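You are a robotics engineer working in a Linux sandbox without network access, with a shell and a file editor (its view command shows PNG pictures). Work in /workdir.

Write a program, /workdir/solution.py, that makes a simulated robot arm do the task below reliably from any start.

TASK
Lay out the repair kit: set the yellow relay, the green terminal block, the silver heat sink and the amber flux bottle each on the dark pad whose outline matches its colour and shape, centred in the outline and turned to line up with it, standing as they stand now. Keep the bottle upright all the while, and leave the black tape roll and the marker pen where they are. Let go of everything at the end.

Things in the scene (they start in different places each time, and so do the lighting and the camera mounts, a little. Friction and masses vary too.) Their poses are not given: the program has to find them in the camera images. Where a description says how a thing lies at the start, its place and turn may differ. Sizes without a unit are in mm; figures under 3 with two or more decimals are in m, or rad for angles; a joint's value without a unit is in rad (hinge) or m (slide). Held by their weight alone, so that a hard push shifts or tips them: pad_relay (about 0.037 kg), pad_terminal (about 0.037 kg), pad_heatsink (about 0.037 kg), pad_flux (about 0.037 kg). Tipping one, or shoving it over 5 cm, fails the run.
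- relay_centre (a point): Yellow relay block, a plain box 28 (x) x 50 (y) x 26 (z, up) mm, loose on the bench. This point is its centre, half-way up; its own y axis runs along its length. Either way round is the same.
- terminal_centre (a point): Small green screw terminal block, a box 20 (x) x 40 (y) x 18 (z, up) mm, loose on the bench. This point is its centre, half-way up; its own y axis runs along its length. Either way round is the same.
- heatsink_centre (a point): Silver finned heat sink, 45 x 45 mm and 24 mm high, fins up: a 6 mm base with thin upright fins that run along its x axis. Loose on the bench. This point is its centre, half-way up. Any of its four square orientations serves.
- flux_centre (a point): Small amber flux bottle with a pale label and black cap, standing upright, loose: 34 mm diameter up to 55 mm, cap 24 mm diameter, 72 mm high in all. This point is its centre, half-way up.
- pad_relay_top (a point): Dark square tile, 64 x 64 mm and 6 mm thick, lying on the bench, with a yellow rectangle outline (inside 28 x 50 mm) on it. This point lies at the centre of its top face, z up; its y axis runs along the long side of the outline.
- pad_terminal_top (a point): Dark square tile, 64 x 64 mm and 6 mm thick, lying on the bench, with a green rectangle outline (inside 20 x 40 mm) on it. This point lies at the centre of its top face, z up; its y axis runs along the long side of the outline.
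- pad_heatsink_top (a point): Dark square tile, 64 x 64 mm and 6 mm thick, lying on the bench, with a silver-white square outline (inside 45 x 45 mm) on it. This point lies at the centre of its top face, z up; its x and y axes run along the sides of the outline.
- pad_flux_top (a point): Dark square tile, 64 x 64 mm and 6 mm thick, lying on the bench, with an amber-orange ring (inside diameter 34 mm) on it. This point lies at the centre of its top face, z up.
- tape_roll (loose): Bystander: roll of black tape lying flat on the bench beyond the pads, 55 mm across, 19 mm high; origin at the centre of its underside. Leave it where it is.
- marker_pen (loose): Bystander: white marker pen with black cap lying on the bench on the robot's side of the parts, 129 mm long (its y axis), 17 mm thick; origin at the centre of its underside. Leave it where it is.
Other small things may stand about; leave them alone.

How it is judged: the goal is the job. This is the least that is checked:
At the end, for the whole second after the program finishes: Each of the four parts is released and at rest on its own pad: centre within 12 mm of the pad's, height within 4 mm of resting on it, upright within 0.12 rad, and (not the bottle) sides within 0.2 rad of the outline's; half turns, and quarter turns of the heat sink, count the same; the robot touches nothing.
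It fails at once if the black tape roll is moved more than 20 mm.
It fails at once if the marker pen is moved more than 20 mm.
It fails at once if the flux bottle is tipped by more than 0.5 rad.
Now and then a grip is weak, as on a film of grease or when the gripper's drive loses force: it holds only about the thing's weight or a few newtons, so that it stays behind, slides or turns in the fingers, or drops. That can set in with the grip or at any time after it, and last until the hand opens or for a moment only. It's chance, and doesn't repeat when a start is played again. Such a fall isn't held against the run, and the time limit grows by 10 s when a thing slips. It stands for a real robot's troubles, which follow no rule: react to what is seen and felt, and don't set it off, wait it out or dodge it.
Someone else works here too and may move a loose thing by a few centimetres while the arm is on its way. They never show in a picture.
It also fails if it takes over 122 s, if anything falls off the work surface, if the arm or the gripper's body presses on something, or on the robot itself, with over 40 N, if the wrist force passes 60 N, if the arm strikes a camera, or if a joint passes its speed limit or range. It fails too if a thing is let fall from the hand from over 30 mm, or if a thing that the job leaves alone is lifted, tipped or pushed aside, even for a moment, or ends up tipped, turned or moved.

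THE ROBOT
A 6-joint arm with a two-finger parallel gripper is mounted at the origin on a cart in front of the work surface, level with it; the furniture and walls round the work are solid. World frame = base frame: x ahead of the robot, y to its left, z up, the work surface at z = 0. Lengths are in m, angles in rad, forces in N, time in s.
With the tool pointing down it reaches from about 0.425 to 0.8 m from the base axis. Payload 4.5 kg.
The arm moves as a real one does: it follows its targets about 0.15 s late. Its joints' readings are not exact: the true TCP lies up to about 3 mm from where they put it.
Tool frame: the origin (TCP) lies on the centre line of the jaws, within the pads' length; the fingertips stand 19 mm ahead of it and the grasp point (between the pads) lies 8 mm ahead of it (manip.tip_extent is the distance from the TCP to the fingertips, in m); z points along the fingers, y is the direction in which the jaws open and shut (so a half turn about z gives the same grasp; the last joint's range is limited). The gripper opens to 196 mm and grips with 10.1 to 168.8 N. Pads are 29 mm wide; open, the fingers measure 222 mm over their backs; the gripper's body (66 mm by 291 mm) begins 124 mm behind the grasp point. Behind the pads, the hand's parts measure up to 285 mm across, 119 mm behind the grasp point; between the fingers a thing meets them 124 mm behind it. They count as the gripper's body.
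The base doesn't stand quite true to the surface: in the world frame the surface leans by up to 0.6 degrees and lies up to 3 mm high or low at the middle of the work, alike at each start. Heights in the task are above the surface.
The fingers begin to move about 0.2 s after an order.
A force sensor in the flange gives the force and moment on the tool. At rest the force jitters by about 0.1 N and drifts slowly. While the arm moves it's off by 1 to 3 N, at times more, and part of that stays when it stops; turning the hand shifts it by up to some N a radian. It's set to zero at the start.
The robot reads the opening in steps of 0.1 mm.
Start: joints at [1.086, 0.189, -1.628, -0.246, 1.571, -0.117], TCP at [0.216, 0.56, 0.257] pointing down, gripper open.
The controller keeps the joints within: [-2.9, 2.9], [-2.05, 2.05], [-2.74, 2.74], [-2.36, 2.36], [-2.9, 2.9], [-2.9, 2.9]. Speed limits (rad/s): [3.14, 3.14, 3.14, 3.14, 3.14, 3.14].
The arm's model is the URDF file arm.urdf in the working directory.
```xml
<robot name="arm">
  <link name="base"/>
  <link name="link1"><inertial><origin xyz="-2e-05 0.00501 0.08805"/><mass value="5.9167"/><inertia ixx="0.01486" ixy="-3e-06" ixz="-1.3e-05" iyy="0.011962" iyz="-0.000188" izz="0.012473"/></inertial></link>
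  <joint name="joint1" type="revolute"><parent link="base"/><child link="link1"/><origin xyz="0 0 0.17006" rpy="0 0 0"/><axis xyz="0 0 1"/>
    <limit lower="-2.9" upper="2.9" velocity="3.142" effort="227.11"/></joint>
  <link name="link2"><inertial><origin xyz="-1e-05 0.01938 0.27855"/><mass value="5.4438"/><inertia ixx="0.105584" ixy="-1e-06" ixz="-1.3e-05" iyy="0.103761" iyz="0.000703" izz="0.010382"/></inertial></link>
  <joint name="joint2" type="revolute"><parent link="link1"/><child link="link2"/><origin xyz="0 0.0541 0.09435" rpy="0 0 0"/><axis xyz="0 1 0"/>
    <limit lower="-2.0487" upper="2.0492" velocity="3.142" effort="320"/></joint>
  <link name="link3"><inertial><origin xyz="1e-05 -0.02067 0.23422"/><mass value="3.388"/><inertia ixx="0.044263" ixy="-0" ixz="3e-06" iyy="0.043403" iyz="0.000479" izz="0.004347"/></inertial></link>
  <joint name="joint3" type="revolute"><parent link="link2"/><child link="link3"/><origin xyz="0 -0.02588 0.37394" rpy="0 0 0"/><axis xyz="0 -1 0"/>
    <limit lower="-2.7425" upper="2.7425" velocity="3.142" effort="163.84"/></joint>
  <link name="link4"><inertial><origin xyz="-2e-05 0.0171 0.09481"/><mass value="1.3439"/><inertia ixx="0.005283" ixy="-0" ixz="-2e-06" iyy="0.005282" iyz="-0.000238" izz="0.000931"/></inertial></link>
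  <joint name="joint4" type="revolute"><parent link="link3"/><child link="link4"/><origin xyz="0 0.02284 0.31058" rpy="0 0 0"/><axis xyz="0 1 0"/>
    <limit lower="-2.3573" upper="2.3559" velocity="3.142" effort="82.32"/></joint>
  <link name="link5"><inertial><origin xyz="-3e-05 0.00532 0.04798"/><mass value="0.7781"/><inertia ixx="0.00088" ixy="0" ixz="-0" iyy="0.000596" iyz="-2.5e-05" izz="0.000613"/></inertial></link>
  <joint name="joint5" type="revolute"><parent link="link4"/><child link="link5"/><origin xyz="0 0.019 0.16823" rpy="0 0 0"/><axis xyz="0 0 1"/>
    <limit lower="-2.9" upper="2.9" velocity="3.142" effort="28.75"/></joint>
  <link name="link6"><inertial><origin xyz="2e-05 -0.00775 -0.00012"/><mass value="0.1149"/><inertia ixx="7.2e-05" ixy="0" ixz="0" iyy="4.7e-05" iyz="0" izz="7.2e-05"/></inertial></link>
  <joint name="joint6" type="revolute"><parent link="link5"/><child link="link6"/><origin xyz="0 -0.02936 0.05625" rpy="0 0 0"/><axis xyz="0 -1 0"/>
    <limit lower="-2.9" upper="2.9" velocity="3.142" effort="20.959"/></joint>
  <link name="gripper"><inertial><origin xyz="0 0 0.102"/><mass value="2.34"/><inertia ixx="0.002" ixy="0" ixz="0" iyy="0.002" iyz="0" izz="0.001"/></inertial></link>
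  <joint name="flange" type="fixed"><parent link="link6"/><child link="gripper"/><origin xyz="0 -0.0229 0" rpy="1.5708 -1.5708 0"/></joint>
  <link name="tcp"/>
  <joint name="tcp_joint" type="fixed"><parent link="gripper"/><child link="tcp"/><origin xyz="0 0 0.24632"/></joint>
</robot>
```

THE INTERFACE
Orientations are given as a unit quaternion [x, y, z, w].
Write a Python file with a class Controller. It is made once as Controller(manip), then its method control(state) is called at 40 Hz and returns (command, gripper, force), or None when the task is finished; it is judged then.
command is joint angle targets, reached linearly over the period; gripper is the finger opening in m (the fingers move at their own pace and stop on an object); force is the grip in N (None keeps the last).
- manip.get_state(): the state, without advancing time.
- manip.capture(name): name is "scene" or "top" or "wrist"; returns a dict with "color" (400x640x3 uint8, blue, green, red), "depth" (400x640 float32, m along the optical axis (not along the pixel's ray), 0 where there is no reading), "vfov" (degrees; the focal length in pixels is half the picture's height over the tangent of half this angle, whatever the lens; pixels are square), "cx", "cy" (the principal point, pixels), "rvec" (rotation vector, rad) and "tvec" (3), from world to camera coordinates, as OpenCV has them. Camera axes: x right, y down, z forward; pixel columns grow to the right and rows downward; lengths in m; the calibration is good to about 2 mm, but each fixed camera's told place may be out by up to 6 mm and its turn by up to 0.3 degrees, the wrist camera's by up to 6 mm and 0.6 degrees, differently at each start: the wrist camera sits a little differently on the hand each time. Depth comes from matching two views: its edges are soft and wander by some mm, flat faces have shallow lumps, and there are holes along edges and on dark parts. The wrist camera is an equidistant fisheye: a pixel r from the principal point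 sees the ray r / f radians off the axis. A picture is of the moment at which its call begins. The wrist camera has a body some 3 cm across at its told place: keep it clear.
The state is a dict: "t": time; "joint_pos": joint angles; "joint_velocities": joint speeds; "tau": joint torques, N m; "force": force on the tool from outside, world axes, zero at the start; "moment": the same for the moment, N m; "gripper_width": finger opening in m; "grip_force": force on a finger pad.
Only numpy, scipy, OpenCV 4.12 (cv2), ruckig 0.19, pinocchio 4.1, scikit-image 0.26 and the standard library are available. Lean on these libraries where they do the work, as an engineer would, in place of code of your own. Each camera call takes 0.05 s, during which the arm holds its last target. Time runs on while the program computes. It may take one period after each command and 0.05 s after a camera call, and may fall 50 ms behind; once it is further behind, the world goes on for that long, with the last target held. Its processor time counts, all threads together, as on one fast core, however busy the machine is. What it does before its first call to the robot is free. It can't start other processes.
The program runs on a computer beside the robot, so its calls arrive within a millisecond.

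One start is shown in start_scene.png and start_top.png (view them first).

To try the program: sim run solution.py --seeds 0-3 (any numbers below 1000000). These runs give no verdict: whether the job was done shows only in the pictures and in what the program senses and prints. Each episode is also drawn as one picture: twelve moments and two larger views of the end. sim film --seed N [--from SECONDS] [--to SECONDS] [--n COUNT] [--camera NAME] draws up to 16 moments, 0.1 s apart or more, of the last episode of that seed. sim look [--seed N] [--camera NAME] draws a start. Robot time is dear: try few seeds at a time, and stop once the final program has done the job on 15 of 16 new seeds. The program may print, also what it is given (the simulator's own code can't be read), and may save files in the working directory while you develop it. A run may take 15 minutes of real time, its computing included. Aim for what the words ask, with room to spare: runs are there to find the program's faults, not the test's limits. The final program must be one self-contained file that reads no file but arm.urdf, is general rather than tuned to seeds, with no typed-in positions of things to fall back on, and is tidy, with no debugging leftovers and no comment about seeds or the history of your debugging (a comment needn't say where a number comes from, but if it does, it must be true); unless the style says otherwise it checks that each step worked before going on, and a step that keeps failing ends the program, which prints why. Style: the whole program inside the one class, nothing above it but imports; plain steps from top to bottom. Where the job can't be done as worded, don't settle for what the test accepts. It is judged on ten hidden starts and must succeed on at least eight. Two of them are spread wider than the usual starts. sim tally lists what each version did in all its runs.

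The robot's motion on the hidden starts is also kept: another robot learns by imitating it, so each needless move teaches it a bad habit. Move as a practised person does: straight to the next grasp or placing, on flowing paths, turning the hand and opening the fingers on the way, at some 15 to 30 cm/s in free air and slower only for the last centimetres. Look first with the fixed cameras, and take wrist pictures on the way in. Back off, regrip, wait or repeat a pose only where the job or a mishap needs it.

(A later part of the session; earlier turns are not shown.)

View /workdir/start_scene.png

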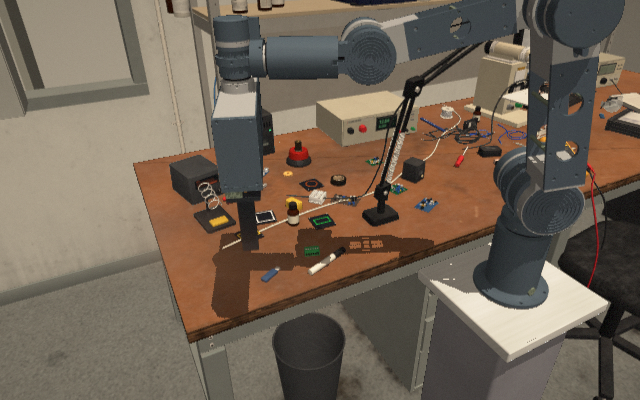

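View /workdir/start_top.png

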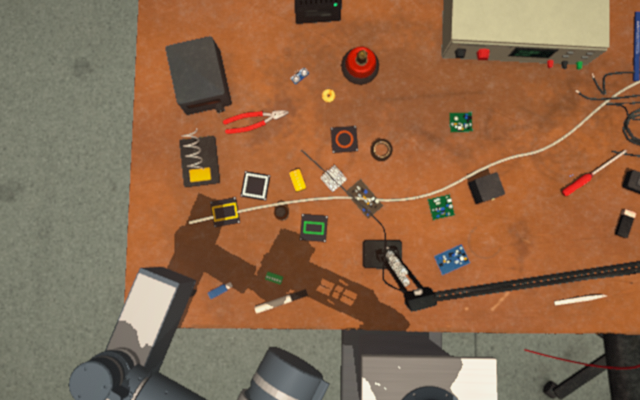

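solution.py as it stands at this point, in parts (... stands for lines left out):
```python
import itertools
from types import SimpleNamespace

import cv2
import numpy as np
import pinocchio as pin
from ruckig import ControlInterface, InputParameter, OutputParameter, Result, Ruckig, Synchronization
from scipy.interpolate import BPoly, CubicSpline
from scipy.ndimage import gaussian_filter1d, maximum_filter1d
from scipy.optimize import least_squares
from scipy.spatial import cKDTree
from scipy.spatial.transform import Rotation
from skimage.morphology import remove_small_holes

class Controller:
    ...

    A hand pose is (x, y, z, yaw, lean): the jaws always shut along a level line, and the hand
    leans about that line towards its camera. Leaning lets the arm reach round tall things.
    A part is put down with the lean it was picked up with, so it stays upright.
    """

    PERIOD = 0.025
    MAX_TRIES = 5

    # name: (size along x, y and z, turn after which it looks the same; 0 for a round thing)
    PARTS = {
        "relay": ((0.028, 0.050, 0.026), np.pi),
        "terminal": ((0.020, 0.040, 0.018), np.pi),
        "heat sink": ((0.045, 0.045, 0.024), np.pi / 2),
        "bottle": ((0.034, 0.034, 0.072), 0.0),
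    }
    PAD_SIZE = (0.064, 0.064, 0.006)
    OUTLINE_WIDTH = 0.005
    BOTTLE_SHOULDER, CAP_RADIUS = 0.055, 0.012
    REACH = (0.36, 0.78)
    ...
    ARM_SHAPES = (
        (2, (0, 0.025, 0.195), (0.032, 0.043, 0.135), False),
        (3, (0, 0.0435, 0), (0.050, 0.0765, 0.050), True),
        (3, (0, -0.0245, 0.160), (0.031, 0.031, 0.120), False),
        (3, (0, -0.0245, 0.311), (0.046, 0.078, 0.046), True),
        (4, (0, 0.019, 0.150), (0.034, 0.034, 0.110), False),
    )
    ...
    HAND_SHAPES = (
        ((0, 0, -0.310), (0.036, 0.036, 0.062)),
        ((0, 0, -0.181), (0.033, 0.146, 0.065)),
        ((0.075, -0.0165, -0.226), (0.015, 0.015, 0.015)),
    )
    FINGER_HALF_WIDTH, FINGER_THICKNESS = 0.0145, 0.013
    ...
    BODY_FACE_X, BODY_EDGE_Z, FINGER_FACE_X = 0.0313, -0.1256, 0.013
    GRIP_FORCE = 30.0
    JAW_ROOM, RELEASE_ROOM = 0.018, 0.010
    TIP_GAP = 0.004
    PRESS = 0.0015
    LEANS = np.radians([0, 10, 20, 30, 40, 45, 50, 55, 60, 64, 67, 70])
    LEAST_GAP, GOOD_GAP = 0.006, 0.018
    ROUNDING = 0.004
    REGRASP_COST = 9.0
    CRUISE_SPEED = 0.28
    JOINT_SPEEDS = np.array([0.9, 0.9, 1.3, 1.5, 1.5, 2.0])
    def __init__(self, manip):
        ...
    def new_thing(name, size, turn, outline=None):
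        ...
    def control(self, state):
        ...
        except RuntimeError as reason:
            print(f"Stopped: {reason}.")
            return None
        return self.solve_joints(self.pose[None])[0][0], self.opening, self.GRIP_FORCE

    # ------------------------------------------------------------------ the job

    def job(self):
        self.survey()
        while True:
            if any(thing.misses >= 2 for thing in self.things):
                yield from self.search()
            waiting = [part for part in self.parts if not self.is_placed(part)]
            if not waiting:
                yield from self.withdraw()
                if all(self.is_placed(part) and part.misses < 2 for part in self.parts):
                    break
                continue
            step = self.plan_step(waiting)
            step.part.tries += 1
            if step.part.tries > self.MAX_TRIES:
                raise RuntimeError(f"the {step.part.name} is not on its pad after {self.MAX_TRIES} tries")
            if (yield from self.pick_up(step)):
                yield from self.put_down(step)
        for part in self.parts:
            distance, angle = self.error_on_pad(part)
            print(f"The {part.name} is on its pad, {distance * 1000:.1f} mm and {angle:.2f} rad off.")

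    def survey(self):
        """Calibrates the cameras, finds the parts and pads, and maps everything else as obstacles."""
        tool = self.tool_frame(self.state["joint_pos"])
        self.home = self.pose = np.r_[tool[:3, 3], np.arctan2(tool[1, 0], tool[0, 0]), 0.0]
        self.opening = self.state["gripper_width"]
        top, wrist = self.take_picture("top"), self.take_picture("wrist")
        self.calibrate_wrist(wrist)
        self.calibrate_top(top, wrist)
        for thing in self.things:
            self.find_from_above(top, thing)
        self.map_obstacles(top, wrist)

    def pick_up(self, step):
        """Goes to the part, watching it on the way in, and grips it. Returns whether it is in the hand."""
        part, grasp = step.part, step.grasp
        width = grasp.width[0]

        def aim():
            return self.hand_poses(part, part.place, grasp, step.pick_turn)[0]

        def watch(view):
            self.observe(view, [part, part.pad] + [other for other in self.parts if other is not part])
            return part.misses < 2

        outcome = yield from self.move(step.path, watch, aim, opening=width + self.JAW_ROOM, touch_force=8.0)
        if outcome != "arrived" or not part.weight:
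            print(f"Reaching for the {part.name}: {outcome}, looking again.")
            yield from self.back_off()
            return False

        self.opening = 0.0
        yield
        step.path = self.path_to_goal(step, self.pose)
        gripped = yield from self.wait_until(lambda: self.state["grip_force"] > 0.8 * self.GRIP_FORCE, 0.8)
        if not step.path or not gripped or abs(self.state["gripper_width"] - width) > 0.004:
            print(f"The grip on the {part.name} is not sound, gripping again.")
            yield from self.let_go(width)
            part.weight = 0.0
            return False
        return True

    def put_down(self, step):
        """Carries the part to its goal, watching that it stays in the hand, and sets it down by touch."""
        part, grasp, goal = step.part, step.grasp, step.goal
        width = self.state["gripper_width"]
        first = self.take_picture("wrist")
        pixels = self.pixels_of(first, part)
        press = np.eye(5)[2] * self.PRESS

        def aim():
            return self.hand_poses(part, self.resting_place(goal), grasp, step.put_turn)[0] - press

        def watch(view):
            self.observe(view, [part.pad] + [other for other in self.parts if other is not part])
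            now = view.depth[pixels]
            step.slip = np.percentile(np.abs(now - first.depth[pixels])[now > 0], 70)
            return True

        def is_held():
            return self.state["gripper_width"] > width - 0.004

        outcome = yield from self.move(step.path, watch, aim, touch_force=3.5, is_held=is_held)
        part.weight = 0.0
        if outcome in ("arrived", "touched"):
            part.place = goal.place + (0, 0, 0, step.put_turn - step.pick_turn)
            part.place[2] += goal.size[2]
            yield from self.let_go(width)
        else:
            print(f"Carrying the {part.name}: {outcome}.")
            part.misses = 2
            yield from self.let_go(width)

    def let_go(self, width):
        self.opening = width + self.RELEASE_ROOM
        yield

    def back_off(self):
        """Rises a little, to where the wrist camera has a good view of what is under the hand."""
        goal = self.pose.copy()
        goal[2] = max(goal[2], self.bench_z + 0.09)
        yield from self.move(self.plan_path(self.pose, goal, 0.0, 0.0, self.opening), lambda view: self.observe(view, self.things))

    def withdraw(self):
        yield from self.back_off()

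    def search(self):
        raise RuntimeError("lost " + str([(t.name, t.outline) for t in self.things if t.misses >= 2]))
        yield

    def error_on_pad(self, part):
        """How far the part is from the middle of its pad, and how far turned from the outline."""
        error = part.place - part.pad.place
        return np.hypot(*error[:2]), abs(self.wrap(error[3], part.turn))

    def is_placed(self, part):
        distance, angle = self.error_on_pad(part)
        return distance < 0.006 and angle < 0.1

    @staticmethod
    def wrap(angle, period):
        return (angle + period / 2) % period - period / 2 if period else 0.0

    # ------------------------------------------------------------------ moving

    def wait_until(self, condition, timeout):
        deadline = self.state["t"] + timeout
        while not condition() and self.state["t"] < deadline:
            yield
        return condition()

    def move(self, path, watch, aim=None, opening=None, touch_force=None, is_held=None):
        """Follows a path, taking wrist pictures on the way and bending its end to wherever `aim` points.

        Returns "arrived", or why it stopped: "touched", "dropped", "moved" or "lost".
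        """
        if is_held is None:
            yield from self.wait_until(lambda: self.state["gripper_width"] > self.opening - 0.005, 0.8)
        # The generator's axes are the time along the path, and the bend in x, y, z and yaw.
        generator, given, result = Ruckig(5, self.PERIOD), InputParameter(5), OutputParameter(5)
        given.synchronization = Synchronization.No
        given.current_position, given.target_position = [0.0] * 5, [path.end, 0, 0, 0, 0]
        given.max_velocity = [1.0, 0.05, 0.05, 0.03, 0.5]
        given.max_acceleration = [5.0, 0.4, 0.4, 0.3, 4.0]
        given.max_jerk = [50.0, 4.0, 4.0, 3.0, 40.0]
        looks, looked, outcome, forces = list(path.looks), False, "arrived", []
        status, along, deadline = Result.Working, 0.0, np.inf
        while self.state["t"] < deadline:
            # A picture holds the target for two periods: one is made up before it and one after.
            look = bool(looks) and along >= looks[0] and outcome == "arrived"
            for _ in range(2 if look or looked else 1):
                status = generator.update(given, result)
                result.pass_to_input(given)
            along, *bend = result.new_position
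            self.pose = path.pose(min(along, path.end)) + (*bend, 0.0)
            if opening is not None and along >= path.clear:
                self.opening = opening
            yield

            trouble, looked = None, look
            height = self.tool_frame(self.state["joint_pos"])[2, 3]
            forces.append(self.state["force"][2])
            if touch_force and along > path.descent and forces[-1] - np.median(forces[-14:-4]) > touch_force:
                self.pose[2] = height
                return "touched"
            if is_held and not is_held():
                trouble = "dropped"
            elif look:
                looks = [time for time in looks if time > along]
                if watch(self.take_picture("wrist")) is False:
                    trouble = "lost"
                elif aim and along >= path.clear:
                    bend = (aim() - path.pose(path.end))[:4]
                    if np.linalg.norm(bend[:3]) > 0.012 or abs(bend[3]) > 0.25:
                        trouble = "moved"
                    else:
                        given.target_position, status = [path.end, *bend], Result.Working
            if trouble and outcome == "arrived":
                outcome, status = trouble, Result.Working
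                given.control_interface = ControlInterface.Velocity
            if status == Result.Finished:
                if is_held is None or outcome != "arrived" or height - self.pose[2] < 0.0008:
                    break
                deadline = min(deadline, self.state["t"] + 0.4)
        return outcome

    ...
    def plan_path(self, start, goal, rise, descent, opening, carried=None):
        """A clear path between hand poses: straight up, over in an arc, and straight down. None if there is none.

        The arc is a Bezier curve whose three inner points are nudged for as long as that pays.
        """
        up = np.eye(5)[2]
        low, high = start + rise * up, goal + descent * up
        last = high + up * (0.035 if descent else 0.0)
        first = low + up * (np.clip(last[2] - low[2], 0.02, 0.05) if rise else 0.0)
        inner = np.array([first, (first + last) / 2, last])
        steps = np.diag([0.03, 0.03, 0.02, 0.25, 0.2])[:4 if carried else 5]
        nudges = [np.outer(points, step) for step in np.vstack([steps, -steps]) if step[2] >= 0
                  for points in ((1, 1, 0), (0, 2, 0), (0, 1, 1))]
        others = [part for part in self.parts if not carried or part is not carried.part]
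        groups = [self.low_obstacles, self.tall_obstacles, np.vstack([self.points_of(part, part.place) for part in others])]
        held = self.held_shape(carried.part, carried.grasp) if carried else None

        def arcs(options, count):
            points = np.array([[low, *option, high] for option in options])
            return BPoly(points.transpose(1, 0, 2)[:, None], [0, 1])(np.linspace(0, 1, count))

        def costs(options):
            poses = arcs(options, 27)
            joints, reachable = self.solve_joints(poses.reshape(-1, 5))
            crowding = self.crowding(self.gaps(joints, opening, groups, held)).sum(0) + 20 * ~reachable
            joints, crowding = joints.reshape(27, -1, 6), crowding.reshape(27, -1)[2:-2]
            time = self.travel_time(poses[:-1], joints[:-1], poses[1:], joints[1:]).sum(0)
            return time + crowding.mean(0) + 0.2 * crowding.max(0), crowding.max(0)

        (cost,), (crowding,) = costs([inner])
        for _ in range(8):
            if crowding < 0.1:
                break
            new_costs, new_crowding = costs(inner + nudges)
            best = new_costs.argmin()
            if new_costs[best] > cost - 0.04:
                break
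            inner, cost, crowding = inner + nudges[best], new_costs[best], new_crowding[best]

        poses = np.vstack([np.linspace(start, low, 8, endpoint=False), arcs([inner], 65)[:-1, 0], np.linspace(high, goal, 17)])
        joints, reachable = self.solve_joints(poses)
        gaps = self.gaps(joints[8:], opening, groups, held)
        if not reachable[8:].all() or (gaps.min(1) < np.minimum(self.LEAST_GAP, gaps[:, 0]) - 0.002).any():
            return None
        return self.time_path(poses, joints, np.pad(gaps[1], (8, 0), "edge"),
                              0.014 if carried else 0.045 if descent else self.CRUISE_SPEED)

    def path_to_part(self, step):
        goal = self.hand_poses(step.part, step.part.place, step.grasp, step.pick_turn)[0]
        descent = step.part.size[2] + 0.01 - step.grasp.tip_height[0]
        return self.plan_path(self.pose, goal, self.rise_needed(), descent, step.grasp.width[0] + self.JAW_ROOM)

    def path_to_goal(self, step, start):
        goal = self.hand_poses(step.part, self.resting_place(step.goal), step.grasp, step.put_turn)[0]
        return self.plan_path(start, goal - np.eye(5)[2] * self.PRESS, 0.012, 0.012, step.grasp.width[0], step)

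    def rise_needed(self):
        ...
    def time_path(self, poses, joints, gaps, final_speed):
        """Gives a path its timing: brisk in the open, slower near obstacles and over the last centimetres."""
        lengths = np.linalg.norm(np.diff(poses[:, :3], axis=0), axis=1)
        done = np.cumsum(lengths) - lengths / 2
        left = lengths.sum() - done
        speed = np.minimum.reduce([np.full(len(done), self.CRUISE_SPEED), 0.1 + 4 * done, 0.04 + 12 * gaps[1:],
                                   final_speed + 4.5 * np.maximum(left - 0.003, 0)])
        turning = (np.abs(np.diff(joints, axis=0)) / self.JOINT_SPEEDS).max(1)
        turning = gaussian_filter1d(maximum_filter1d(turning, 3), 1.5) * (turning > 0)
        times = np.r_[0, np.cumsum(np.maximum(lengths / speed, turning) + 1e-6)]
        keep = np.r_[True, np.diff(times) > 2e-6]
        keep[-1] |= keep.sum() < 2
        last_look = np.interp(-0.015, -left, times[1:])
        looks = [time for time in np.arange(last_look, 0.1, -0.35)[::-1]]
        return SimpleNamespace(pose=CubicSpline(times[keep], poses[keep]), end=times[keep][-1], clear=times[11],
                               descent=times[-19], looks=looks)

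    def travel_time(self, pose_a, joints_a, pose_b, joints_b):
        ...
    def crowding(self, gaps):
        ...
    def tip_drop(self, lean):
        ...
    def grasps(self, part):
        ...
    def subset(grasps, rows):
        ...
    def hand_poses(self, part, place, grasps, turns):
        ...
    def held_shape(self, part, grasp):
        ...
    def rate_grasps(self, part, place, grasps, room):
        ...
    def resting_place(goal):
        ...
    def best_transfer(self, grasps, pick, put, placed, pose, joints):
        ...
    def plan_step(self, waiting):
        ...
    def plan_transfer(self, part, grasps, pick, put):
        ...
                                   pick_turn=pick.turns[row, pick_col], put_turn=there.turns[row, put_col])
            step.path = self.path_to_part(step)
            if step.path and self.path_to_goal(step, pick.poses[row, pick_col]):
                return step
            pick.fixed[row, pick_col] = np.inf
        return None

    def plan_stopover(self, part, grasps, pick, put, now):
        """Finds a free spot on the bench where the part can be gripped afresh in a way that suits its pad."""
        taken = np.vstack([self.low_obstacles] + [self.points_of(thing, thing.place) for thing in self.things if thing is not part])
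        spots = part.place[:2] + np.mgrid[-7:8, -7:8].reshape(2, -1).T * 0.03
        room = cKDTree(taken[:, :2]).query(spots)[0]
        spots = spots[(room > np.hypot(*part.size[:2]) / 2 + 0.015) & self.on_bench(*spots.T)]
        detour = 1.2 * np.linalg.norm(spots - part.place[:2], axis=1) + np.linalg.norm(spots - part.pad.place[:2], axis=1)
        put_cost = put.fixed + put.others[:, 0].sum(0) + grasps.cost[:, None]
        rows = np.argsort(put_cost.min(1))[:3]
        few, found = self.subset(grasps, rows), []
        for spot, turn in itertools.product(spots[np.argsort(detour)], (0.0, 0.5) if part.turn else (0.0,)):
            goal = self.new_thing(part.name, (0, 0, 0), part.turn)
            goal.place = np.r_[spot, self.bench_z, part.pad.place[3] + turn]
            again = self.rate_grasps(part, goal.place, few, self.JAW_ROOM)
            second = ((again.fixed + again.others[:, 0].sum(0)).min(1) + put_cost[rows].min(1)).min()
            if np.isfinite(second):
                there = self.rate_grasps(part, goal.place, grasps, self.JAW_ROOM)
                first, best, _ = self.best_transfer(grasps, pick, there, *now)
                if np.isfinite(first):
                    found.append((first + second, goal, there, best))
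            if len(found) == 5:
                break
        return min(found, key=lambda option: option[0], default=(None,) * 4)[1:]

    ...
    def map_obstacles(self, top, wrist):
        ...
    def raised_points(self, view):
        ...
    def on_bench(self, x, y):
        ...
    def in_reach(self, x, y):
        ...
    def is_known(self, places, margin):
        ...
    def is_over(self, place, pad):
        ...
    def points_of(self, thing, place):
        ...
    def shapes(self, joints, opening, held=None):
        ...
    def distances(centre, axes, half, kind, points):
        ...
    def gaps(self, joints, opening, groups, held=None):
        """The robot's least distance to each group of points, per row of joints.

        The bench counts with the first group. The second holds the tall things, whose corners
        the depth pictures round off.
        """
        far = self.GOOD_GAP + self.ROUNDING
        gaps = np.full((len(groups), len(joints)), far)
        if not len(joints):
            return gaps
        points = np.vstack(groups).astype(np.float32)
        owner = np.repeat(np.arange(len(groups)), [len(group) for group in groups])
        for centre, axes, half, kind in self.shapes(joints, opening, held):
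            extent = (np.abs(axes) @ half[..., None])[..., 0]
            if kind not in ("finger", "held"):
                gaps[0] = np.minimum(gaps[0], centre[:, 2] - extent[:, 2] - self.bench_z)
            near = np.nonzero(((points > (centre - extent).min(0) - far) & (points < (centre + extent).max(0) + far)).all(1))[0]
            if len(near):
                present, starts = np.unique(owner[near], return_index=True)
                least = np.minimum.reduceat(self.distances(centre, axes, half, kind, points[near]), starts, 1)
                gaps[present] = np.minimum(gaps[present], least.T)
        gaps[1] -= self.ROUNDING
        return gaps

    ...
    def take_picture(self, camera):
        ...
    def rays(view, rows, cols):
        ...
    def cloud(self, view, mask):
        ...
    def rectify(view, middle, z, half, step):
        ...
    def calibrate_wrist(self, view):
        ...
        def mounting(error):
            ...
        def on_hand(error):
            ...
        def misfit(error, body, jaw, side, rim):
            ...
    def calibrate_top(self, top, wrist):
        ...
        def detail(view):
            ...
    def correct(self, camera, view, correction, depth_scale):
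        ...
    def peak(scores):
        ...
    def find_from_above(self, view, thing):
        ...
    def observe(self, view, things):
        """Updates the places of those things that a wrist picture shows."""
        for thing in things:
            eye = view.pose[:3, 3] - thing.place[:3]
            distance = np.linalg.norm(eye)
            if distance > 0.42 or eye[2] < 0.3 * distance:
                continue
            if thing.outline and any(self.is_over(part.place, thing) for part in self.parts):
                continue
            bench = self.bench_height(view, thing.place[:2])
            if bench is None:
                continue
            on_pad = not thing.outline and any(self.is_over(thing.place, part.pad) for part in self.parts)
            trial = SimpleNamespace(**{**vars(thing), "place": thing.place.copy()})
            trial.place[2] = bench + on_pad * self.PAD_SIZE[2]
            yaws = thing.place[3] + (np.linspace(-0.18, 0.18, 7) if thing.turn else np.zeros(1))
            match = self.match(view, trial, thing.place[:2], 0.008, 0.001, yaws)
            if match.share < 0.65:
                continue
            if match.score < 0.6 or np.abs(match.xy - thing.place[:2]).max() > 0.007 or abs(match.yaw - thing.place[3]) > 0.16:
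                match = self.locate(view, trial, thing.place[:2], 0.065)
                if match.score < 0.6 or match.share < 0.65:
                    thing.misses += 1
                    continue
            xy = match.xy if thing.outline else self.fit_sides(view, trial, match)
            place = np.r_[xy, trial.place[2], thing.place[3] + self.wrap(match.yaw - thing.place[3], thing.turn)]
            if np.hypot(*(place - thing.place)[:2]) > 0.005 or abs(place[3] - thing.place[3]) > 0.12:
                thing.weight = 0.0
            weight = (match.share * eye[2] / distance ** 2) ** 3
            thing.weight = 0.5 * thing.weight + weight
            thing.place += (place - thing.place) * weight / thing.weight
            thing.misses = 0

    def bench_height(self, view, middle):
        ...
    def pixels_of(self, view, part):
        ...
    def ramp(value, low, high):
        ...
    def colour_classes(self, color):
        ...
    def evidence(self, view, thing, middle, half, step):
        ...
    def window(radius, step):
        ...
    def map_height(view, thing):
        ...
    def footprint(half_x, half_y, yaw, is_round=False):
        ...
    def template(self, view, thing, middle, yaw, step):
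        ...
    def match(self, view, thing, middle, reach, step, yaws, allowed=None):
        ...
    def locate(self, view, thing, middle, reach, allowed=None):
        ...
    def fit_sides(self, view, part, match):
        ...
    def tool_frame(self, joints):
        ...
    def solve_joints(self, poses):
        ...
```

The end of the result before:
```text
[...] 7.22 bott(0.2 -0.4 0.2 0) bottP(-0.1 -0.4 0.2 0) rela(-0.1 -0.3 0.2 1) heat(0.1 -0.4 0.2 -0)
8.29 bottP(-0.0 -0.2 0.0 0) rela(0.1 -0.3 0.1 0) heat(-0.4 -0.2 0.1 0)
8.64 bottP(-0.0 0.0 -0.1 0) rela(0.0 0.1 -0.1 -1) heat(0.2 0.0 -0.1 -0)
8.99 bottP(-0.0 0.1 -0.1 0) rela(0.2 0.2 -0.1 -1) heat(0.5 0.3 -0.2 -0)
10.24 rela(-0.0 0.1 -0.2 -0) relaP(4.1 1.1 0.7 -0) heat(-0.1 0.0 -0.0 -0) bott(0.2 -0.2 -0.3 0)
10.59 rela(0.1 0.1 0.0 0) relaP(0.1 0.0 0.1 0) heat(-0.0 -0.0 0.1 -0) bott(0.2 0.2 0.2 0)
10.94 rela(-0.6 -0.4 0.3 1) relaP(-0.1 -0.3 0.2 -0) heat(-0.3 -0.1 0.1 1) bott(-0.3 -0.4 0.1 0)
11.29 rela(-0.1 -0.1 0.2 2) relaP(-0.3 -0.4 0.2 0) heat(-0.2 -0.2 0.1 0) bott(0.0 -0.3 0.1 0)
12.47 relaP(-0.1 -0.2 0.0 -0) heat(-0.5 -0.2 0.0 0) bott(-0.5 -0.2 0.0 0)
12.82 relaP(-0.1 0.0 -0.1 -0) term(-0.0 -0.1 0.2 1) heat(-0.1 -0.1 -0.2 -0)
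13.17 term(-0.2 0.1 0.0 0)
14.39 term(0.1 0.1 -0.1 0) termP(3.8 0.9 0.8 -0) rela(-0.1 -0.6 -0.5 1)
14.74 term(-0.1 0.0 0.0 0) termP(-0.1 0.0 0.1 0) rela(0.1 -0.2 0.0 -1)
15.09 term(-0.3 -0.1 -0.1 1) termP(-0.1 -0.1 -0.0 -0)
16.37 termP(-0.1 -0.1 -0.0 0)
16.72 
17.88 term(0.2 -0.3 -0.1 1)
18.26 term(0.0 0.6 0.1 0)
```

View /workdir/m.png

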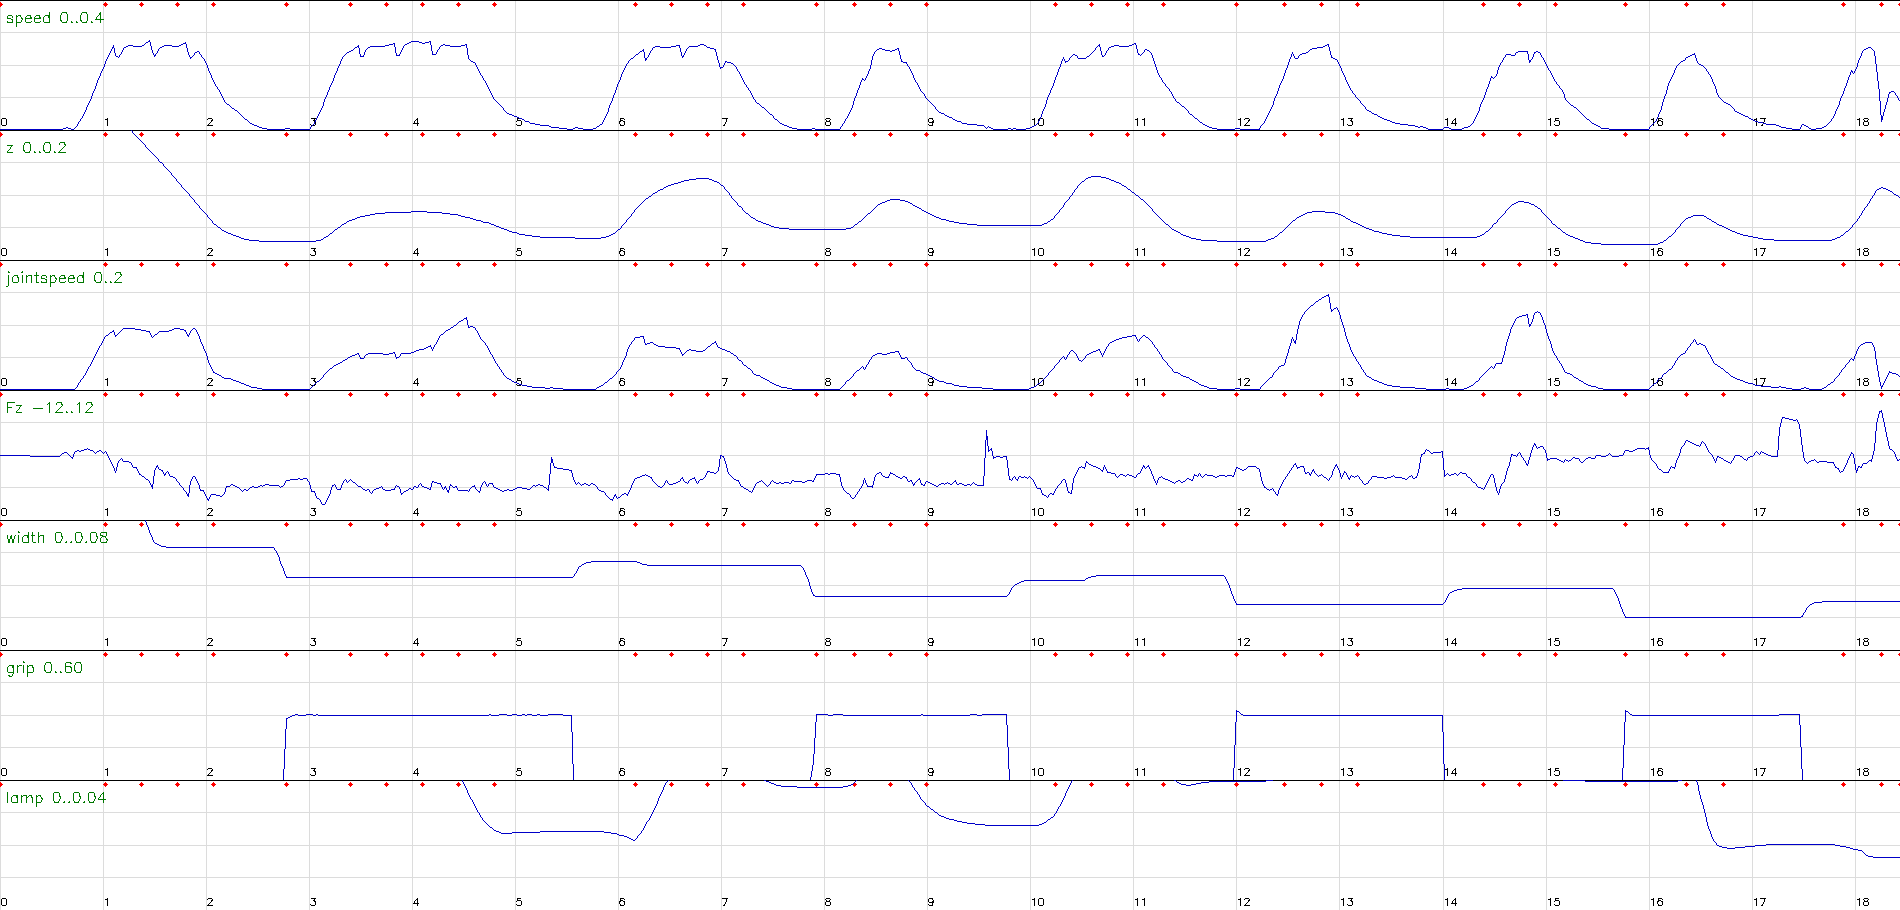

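```bash
cd /workdir; export OMP_NUM_THREADS=1 OPENBLAS_NUM_THREADS=1; python3 - <<'E'
s=open('solution.py').read()
a=s.index("    def job(self)");b=s.index("    def survey")
s=s[:a]+'''    def job(self):
        self.survey()
        while True:
            yield from self.find_lost_things()
            waiting = [part for part in self.parts if not self.is_placed(part)]
            if not waiting:
                yield from self.back_off()
                if all(self.is_placed(part) and part.weight and not self.is_lost(part) for part in self.parts):
                    break
                for part in self.parts:
                    part.misses += 2 * (not part.weight)
                continue
            step = self.plan_step(waiting)
            step.part.tries += 1
            if step.part.tries > self.MAX_TRIES:
                raise RuntimeError(f"the {step.part.name} is not on its pad after {self.MAX_TRIES} tries")
            if (yield from self.pick_up(step)):
                yield from self.put_down(step)
        for part in self.parts:
            distance, angle = self.error_on_pad(part)
            print(f"The {part.name} is on its pad, {distance * 1000:.1f} mm and {angle:.2f} rad off.")

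'''+s[b:]
a=s.index("    def pick_up(self");b=s.index("    def error_on_pad")
s=s[:a]+'''    def pick_up(self, step):
        """Goes to the part, watching it on the way in, and grips it. Returns whether it is in the hand."""
        part, width = step.part, step.grasp.width[0]

        def watch(view):
            self.observe(view, [part, part.pad] + [other for other in self.parts if other is not part])
            return None if self.is_lost(part) else self.pick_pose(step)

        outcome = yield from self.move(step.path, watch, opening=width + self.JAW_ROOM, touch_force=8.0)
        if outcome != "arrived" or not part.weight:
            print(f"The {part.name} is not where it was expected: looking again.")
            if outcome != "changed":
                yield from self.back_off()
            return False

        self.opening = 0.0
        yield
        step.path = self.path_to_goal(step, self.pose)
        gripped = yield from self.wait_until(lambda: self.state["grip_force"] > 0.8 * self.GRIP_FORCE, 0.8)
        if not step.path or not gripped or abs(self.state["gripper_width"] - width) > 0.004:
            print(f"The grip on the {part.name} will not do: gripping again.")
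            yield from self.let_go(width)
            return False
        return True

    def put_down(self, step):
        """Carries the part to its goal, watching that it stays in the hand, and sets it down by touch."""
        part, width = step.part, self.state["gripper_width"]
        first = self.take_picture("wrist")
        pixels = self.pixels_of(first, part)

        def watch(view):
            self.observe(view, [part.pad] + [other for other in self.parts if other is not part])
            now = view.depth[pixels]
            step.slip = np.percentile(np.abs(now - first.depth[pixels])[now > 0], 70)
            return self.put_pose(step)

        def is_held():
            return self.state["gripper_width"] > width - 0.004

        while (outcome := (yield from self.move(step.path, watch, touch_force=3.5, is_held=is_held))) == "changed":
            step.path = self.path_to_goal(step, self.pose)
            if not step.path:
                print(f"The way is no longer clear: putting the {part.name} back.")
                step.goal, step.put_turn = self.bare_spot(part, part.place), step.pick_turn
                step.path = self.path_to_goal(step, self.pose)
            if not step.path:
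                raise RuntimeError(f"there is nowhere to put the {part.name} down")
        if outcome == "dropped":
            print(f"The {part.name} has slipped out of the hand.")
            part.place[:3], part.misses = (*self.let_slip_at[:2], self.bench_z), 2
        else:
            part.place = self.resting_place(step.goal)
            part.place[3] = self.pose[3] - step.pick_turn
        part.weight = 0.0
        yield from self.let_go(width)

    def let_go(self, width):
        self.opening = width + self.RELEASE_ROOM
        yield

    def back_off(self):
        """Rises to where the wrist camera has a good view of what is under the hand, looking as it goes."""
        rise = self.rise_needed()
        for away in (0.0, 0.03, 0.06):
            goal = self.pose + np.r_[away * np.cos(self.pose[3]), away * np.sin(self.pose[3]), 0, 0, 0]
            goal[2] = max(goal[2] + rise + 0.02, self.bench_z + 0.085)
            if path := self.plan_path(self.pose, goal, rise, 0.0, self.opening):
                break
        else:
            raise RuntimeError("the hand cannot back off without hitting something")

        def watch(view):
            self.observe(view, self.things)
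            return goal

        yield from self.move(path, watch)

    def find_lost_things(self):
        """Looks for whatever is not where it should be: with the wrist camera, then from above."""
        if any(map(self.is_lost, self.things)):
            yield from self.back_off()
        if any(map(self.is_lost, self.things)):
            path = self.plan_path(self.pose, self.home, 0.0, 0.0, self.opening)
            if not path:
                raise RuntimeError("the arm cannot get out of the top camera's way")
            yield from self.move(path, lambda view: self.home)
            yield from self.wait_until(lambda: np.abs(self.state["joint_velocities"]).max() < 0.05, 1.0)
            view = self.take_picture("top")
            for thing in filter(self.is_lost, self.things):
                self.find_from_above(view, thing)

    @staticmethod
    def is_lost(thing):
        return thing.misses >= 2

'''+s[b:]
s=s.replace("def move(self, path, watch, aim=None, opening","def move(self, path, watch, opening")
s=s.replace('''taking wrist pictures on the way and bending its end to wherever `aim` points.

        Returns "arrived", or why it stopped: "touched", "dropped", "moved" or "lost".''','''showing wrist pictures to `watch` and bending the end to the pose that it returns.

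        Returns "arrived", or why it stopped short: "touched", "dropped", or the scene has "changed".''')
a=s.index('''                if watch(self.take_picture("wrist")) is False:''');b=s.index("            if trouble and outcome")
s=s[:a]+'''                goal = watch(self.take_picture("wrist"))
                bend = None if goal is None else (goal - path.pose(path.end))[:4]
                if goal is None or np.linalg.norm(bend[:3]) > 0.012 or abs(bend[3]) > 0.25 or not path.is_clear(along):
                    trouble = "changed"
                elif along >= path.clear:
                    given.target_position, status = [path.end, *bend], Result.Working
'''+s[b:]
s=s.replace('''                trouble = "dropped"
''','''                trouble = "dropped"
                if outcome != trouble:
                    self.let_slip_at = self.tool_frame(self.state["joint_pos"])[:3, 3]
''').replace('if trouble and outcome == "arrived":','if trouble and outcome != "dropped":').replace("outcome, status = trouble, Result.Working\n","outcome, status = trouble, Result.Working\n")
s=s.replace('''        return self.time_path(poses, joints, np.pad(gaps[1], (8, 0), "edge"),
                              0.014 if carried else 0.045 if descent else self.CRUISE_SPEED)
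''','''        path = self.time_path(poses, joints, np.pad(gaps[1], (8, 0), "edge"), 0.02 if carried else 0.05 if descent else 0.15)
        planned_for = np.array([part.place[:2] for part in others])

        def is_clear(along):
            moved = [self.points_of(part, part.place) for part, place in zip(others, planned_for)
                     if np.hypot(*(part.place[:2] - place)) > 0.008]
            ahead = joints[path.times >= min(along, path.end)][::-2]
            return not moved or self.gaps(ahead, opening, [[], [], np.vstack(moved)], held)[2].min() > self.LEAST_GAP

        path.is_clear = is_clear
        return path

    def pick_pose(self, step):
        return self.hand_poses(step.part, step.part.place, step.grasp, step.pick_turn)[0]

    def put_pose(self, step):
        """The hand's pose for setting a part down, a little low so that the part is sure to touch."""
        return self.hand_poses(step.part, self.resting_place(step.goal) - (0, 0, self.PRESS, 0), step.grasp, step.put_turn)[0]
''')
s=s.replace('''        goal = self.hand_poses(step.part, step.part.place, step.grasp, step.pick_turn)[0]
''','').replace("self.plan_path(self.pose, goal, self.rise_needed(), descent,","self.plan_path(self.pose, self.pick_pose(step), self.rise_needed(), descent,")
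s=s.replace('''        goal = self.hand_poses(step.part, self.resting_place(step.goal), step.grasp, step.put_turn)[0]
        return self.plan_path(start, goal - np.eye(5)[2] * self.PRESS,''','''        return self.plan_path(start, self.put_pose(step),''')
s=s.replace("        points = np.vstack(groups).astype(np.float32)","        points = np.vstack([np.reshape(group, (-1, 3)) for group in groups]).astype(np.float32)")
s=s.replace('''        first = low + up * (np.clip(last[2] - low[2], 0.02, 0.05) if rise else 0.0)
''','''        first = low + up * (np.clip(last[2] - low[2], 0.02, 0.05) if rise else 0.0)
''').replace("        for _ in range(8):\n            if crowding < 0.1:","        for _ in range(8):\n            if crowding < (0.1 if descent else 3.0):")
s=s.replace('''        keep = np.r_[True, np.diff(times) > 2e-6]
        keep[-1] |= keep.sum() < 2
''','').replace("pose=CubicSpline(times[keep], poses[keep]), end=times[keep][-1],","pose=make_interp_spline(times, poses, k=1), times=times, end=times[-1],").replace("BPoly, CubicSpline","BPoly, make_interp_spline")
s=s.replace('''            goal = self.new_thing(part.name, (0, 0, 0), part.turn)
            goal.place = np.r_[spot, self.bench_z, part.pad.place[3] + turn]
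''','''            goal = self.bare_spot(part, np.r_[spot, self.bench_z, part.pad.place[3] + turn])
''').replace('''    def plan_stopover''','''    def bare_spot(self, part, place):
        """A goal on the bench itself."""
        spot = self.new_thing(part.name, (0, 0, 0), part.turn)
        spot.place[:] = place
        return spot

    def plan_stopover''')
s=s.replace('''            if match.share < 0.65:
                continue
''','''            if match.share < (0.65 if thing.turn or thing.outline else 0.85):
                continue
''').replace('''                if match.score < 0.6 or match.share < 0.65:
                    thing.misses += 1
                    continue
''','''                if match.score < 0.6 or match.share < 0.8:
                    thing.misses += was_in_full_view
                    continue
''').replace('''            if match.score < 0.6 or np.abs(match.xy''','''            was_in_full_view = match.share > 0.9
            if match.score < 0.6 or np.abs(match.xy''')
s=s.replace("MAX_TRIES = 5","MAX_TRIES = 6")
open('solution.py','w').write(s)
E
python3 t3.py | grep -e FAIL -e shift -e Err; python3 mkdev.py; sim run dev.py --seeds 1-4
```

```text
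12 FAIL the arm cannot move the heat sink without hitting something
shift [-0.0004 -0.0018] truth [5.8506 6.3815 7.5231 7.5307 8.3247 8.9473 9.1176 9.3676 9.3676 9.5582] truth-perceived -1.6397899513381795 [-5.8957 -5.8957 -5.8811 -5.3329 -4.7357 -4.4515 -4.4006 -4.3121]
seed 1: ran (19.72 s, 0.88 s of it while the program computed)
  peaks (forces smoothed over 0.04 s; joint_speed as a share of its limit): {'wrist_N': 15.0, 'joint_speed': 0.46}
  printed:
    LOG 91192
    0.0 plan heat sink lean 10 w 45 [0.327 0.395 0.    0.09 ] [0.567 0.345 0.    0.014]
       2.44 arrived slip 0.0
       4.79 touched slip 1.2
    4.8 plan terminal lean 20 w 20 [0.359 0.251 0.    0.389] [ 0.462  0.302  0.    -0.046]
       6.88 arrived slip 0.0
       8.81 touched slip 1.0
    8.8 plan relay lean 40 w 50 [0.437 0.211 0.    1.69 ] [0.465 0.43  0.    0.221]
       10.42 arrived slip 0.0
       12.94 touched slip 1.0
    13.0 plan bottle lean 55 w 34 [0.369 0.334 0.001 0.   ] [0.607 0.18  0.    0.   ]
       14.85 arrived slip 0.0
       17.38 touched slip 1.0
       18.38 arrived slip 1.0
    The relay is on its pad, 0.9 mm and 0.02 rad off.
    The terminal is on its pad, 1.8 mm and 0.01 rad off.
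    The heat sink is on its pad, 1.2 mm and 0.03 rad off.
    The bottle is on its pad, 0.5 mm and 0.00 rad off.
seed 2: stopped at 17.14 s: the program stopped with an error, or used up its computing time (17.14 s, 0.77 s of it while the program computed)
  peaks (forces smoothed over 0.04 s; joint_speed as a share of its limit): {'wrist_N': 6.67, 'joint_speed': 0.48}; upsets: ['relay was moved 19 mm at 1.6 s']
  printed:
    Traceback (most recent call last):
      File "/workdir/dev.py", line 1061, in control
        r=super().control(st)
      File "/workdir/dev.py", line 89, in control
        next(self.script)
        ~~~~^^^^^^^^^^^^^
      File "/workdir/dev.py", line 116, in job
        yield from self.put_down(step)
      File "/workdir/dev.py", line 173, in put_down
        while (outcome := (yield from self.move(step.path, watch, touch_force=3.5, is_held=is_held))) == "changed":
                           ^^^^^^^^^^^^^^^^^^^^^^^^^^^^^^^^^^^^^^^^^^^^^^^^^^^^^^^^^^^^^^^^^^^^^^^^
      File "/workdir/dev.py", line 1082, in move
        r=yield from super().move(*a,**k)
          ^^^^^^^^^^^^^^^^^^^^^^^^^^^^^^^
      File "/workdir/dev.py", line 290, in move
        goal = watch(self.take_picture("wrist"))
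                     ~~~~~~~~~~~~~~~~~^^^^^^^^^
      File "/workdir/dev.py", line 1070, in take_picture
        s.dump('pic',s.state['t'],c,dict(vars(v),color=cv2.imencode('.png',v.color,[16,0])[1] if 0 else v.color))
        ~~~~~~^^^^^^^^^^^^^^^^^^^^^^^^^^^^^^^^^^^^^^^^^^^^^^^^^^^^^^^^^^^^^^^^^^^^^^^^^^^^^^^^^^^^^^^^^^^^^^^^^^^
      File "/workdir/dev.py", line 1058, in dump
        pickle.dump(x,s.f); s.f.flush()
        ~~~~~~~~~~~^^^^^^^
    OSError: [Errno 27] File too large
    LOG 54848
    0.0 plan terminal lean 29 w 20 [ 0.312  0.373 -0.002  1.827] [ 6.120e-01  3.390e-01 -2.000e-03  2.912e+00]
       2.41 arrived slip 0.0
       4.93 touched slip 1.0
       5.83 arrived slip 1.0
       8.18 arrived slip 1.0
    8.3 plan bottle lean 0 w 34 [0.4   0.212 0.001 0.   ] [0.442 0.427 0.001 0.   ]
       11.07 arrived slip 0.0
       13.67 touched slip 1.1
    13.7 plan relay lean 29 w 28 [3.720e-01 3.000e-01 2.000e-03 2.294e+00] [5.020e-01 3.570e-01 1.000e-03 2.922e+00]
       15.62 arrived slip 0.0
seed 3: stopped at 18.26 s: the program stopped with an error, or used up its computing time (18.26 s, 0.46 s of it while the program computed)
  peaks (forces smoothed over 0.04 s; joint_speed as a share of its limit): {'wrist_N': 8.51, 'joint_speed': 0.35}; upsets: ['relay was moved 25 mm at 1.5 s']
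  printed:
    Traceback (most recent call last):
      File "/workdir/dev.py", line 1061, in control
        r=super().control(st)
      File "/workdir/dev.py", line 89, in control
        next(self.script)
        ~~~~^^^^^^^^^^^^^
      File "/workdir/dev.py", line 116, in job
        yield from self.put_down(step)
      File "/workdir/dev.py", line 161, in put_down
        first = self.take_picture("wrist")
      File "/workdir/dev.py", line 1070, in take_picture
        s.dump('pic',s.state['t'],c,dict(vars(v),color=cv2.imencode('.png',v.color,[16,0])[1] if 0 else v.color))
        ~~~~~~^^^^^^^^^^^^^^^^^^^^^^^^^^^^^^^^^^^^^^^^^^^^^^^^^^^^^^^^^^^^^^^^^^^^^^^^^^^^^^^^^^^^^^^^^^^^^^^^^^^
      File "/workdir/dev.py", line 1058, in dump
        pickle.dump(x,s.f); s.f.flush()
        ~~~~~~~~~~~^^^^^^^
    OSError: [Errno 27] File too large
    LOG 7186
    0.0 plan bottle lean 10 w 34 [ 0.377  0.474 -0.     0.   ] [ 0.458  0.4   -0.     0.   ]
       2.29 arrived slip 0.0
       4.14 touched slip 1.2
    4.2 plan terminal lean 29 w 20 [ 0.361  0.254 -0.    -0.129] [ 0.456  0.245 -0.     2.971]
       6.18 arrived slip 0.0
       8.03 touched slip 1.0
    8.1 plan heat sink lean 40 w 45 [0.39  0.341 0.001 0.494] [ 0.619  0.236 -0.     0.014]
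       9.03 changed slip 0.0
    The heat sink is not where it was expected: looking again.
       9.51 arrived slip 0.0
       11.43 arrived slip 0.0
    11.5 plan heat sink lean 40 w 45 [ 0.387  0.34  -0.     0.512] [0.621 0.235 0.001 0.001]
       13.66 arrived slip 0.0
       16.06 touched slip 1.1
    16.1 plan relay lean 10 w 28 [0.536 0.367 0.001 0.385] [ 0.568  0.438 -0.     0.039]
       17.88 arrived slip 0.0
seed 4: stopped at 19.03 s: the program stopped with an error, or used up its computing time (19.03 s, 0.78 s of it while the program computed)
  peaks (forces smoothed over 0.04 s; joint_speed as a share of its limit): {'wrist_N': 6.19, 'joint_speed': 0.7}
  printed:
    Traceback (most recent call last):
      File "/workdir/dev.py", line 1061, in control
        r=super().control(st)
      File "/workdir/dev.py", line 89, in control
        next(self.script)
        ~~~~^^^^^^^^^^^^^
      File "/workdir/dev.py", line 116, in job
        yield from self.put_down(step)
      File "/workdir/dev.py", line 173, in put_down
        while (outcome := (yield from self.move(step.path, watch, touch_force=3.5, is_held=is_held))) == "changed":
                           ^^^^^^^^^^^^^^^^^^^^^^^^^^^^^^^^^^^^^^^^^^^^^^^^^^^^^^^^^^^^^^^^^^^^^^^^
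      File "/workdir/dev.py", line 1082, in move
        r=yield from super().move(*a,**k)
          ^^^^^^^^^^^^^^^^^^^^^^^^^^^^^^^
      File "/workdir/dev.py", line 290, in move
        goal = watch(self.take_picture("wrist"))
                     ~~~~~~~~~~~~~~~~~^^^^^^^^^
      File "/workdir/dev.py", line 1070, in take_picture
        s.dump('pic',s.state['t'],c,dict(vars(v),color=cv2.imencode('.png',v.color,[16,0])[1] if 0 else v.color))
        ~~~~~~^^^^^^^^^^^^^^^^^^^^^^^^^^^^^^^^^^^^^^^^^^^^^^^^^^^^^^^^^^^^^^^^^^^^^^^^^^^^^^^^^^^^^^^^^^^^^^^^^^^
      File "/workdir/dev.py", line 1058, in dump
        pickle.dump(x,s.f); s.f.flush()
        ~~~~~~~~~~~^^^^^^^
    OSError: [Errno 27] File too large
    LOG 12983
    0.0 plan terminal lean 29 w 20 [3.400e-01 3.680e-01 1.000e-03 1.558e+00] [4.49e-01 3.53e-01 1.00e-03 2.97e+00]
       2.53 arrived slip 0.0
       4.51 touched slip 1.0
    4.5 plan bottle lean 29 w 34 [0.358 0.24  0.002 0.   ] [0.58  0.374 0.001 0.   ]
       6.45 arrived slip 0.0
       8.93 touched slip 1.0
    8.9 plan relay lean 20 w 50 [0.554 0.287 0.002 1.786] [5.310e-01 4.510e-01 1.000e-03 2.924e+00]
       10.67 arrived slip 0.0
       11.84 dropped slip 0.0
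    The relay has slipped out of the hand.
       12.82 arrived slip 0.0
       14.79 arrived slip 0.0
    14.9 plan relay lean 20 w 50 [5.440e-01 2.880e-01 1.000e-03 1.842e+00] [5.350e-01 4.520e-01 1.000e-03 2.924e+00]
       17.68 arrived slip 0.0
seed 1 drawn, picture: /workdir/pics/film_44_1.png
seed 2 drawn, picture: /workdir/pics/film_44_2.png
seed 3 drawn, picture: /workdir/pics/film_44_3.png
seed 4 drawn, picture: /workdir/pics/film_44_4.png
4 run
```

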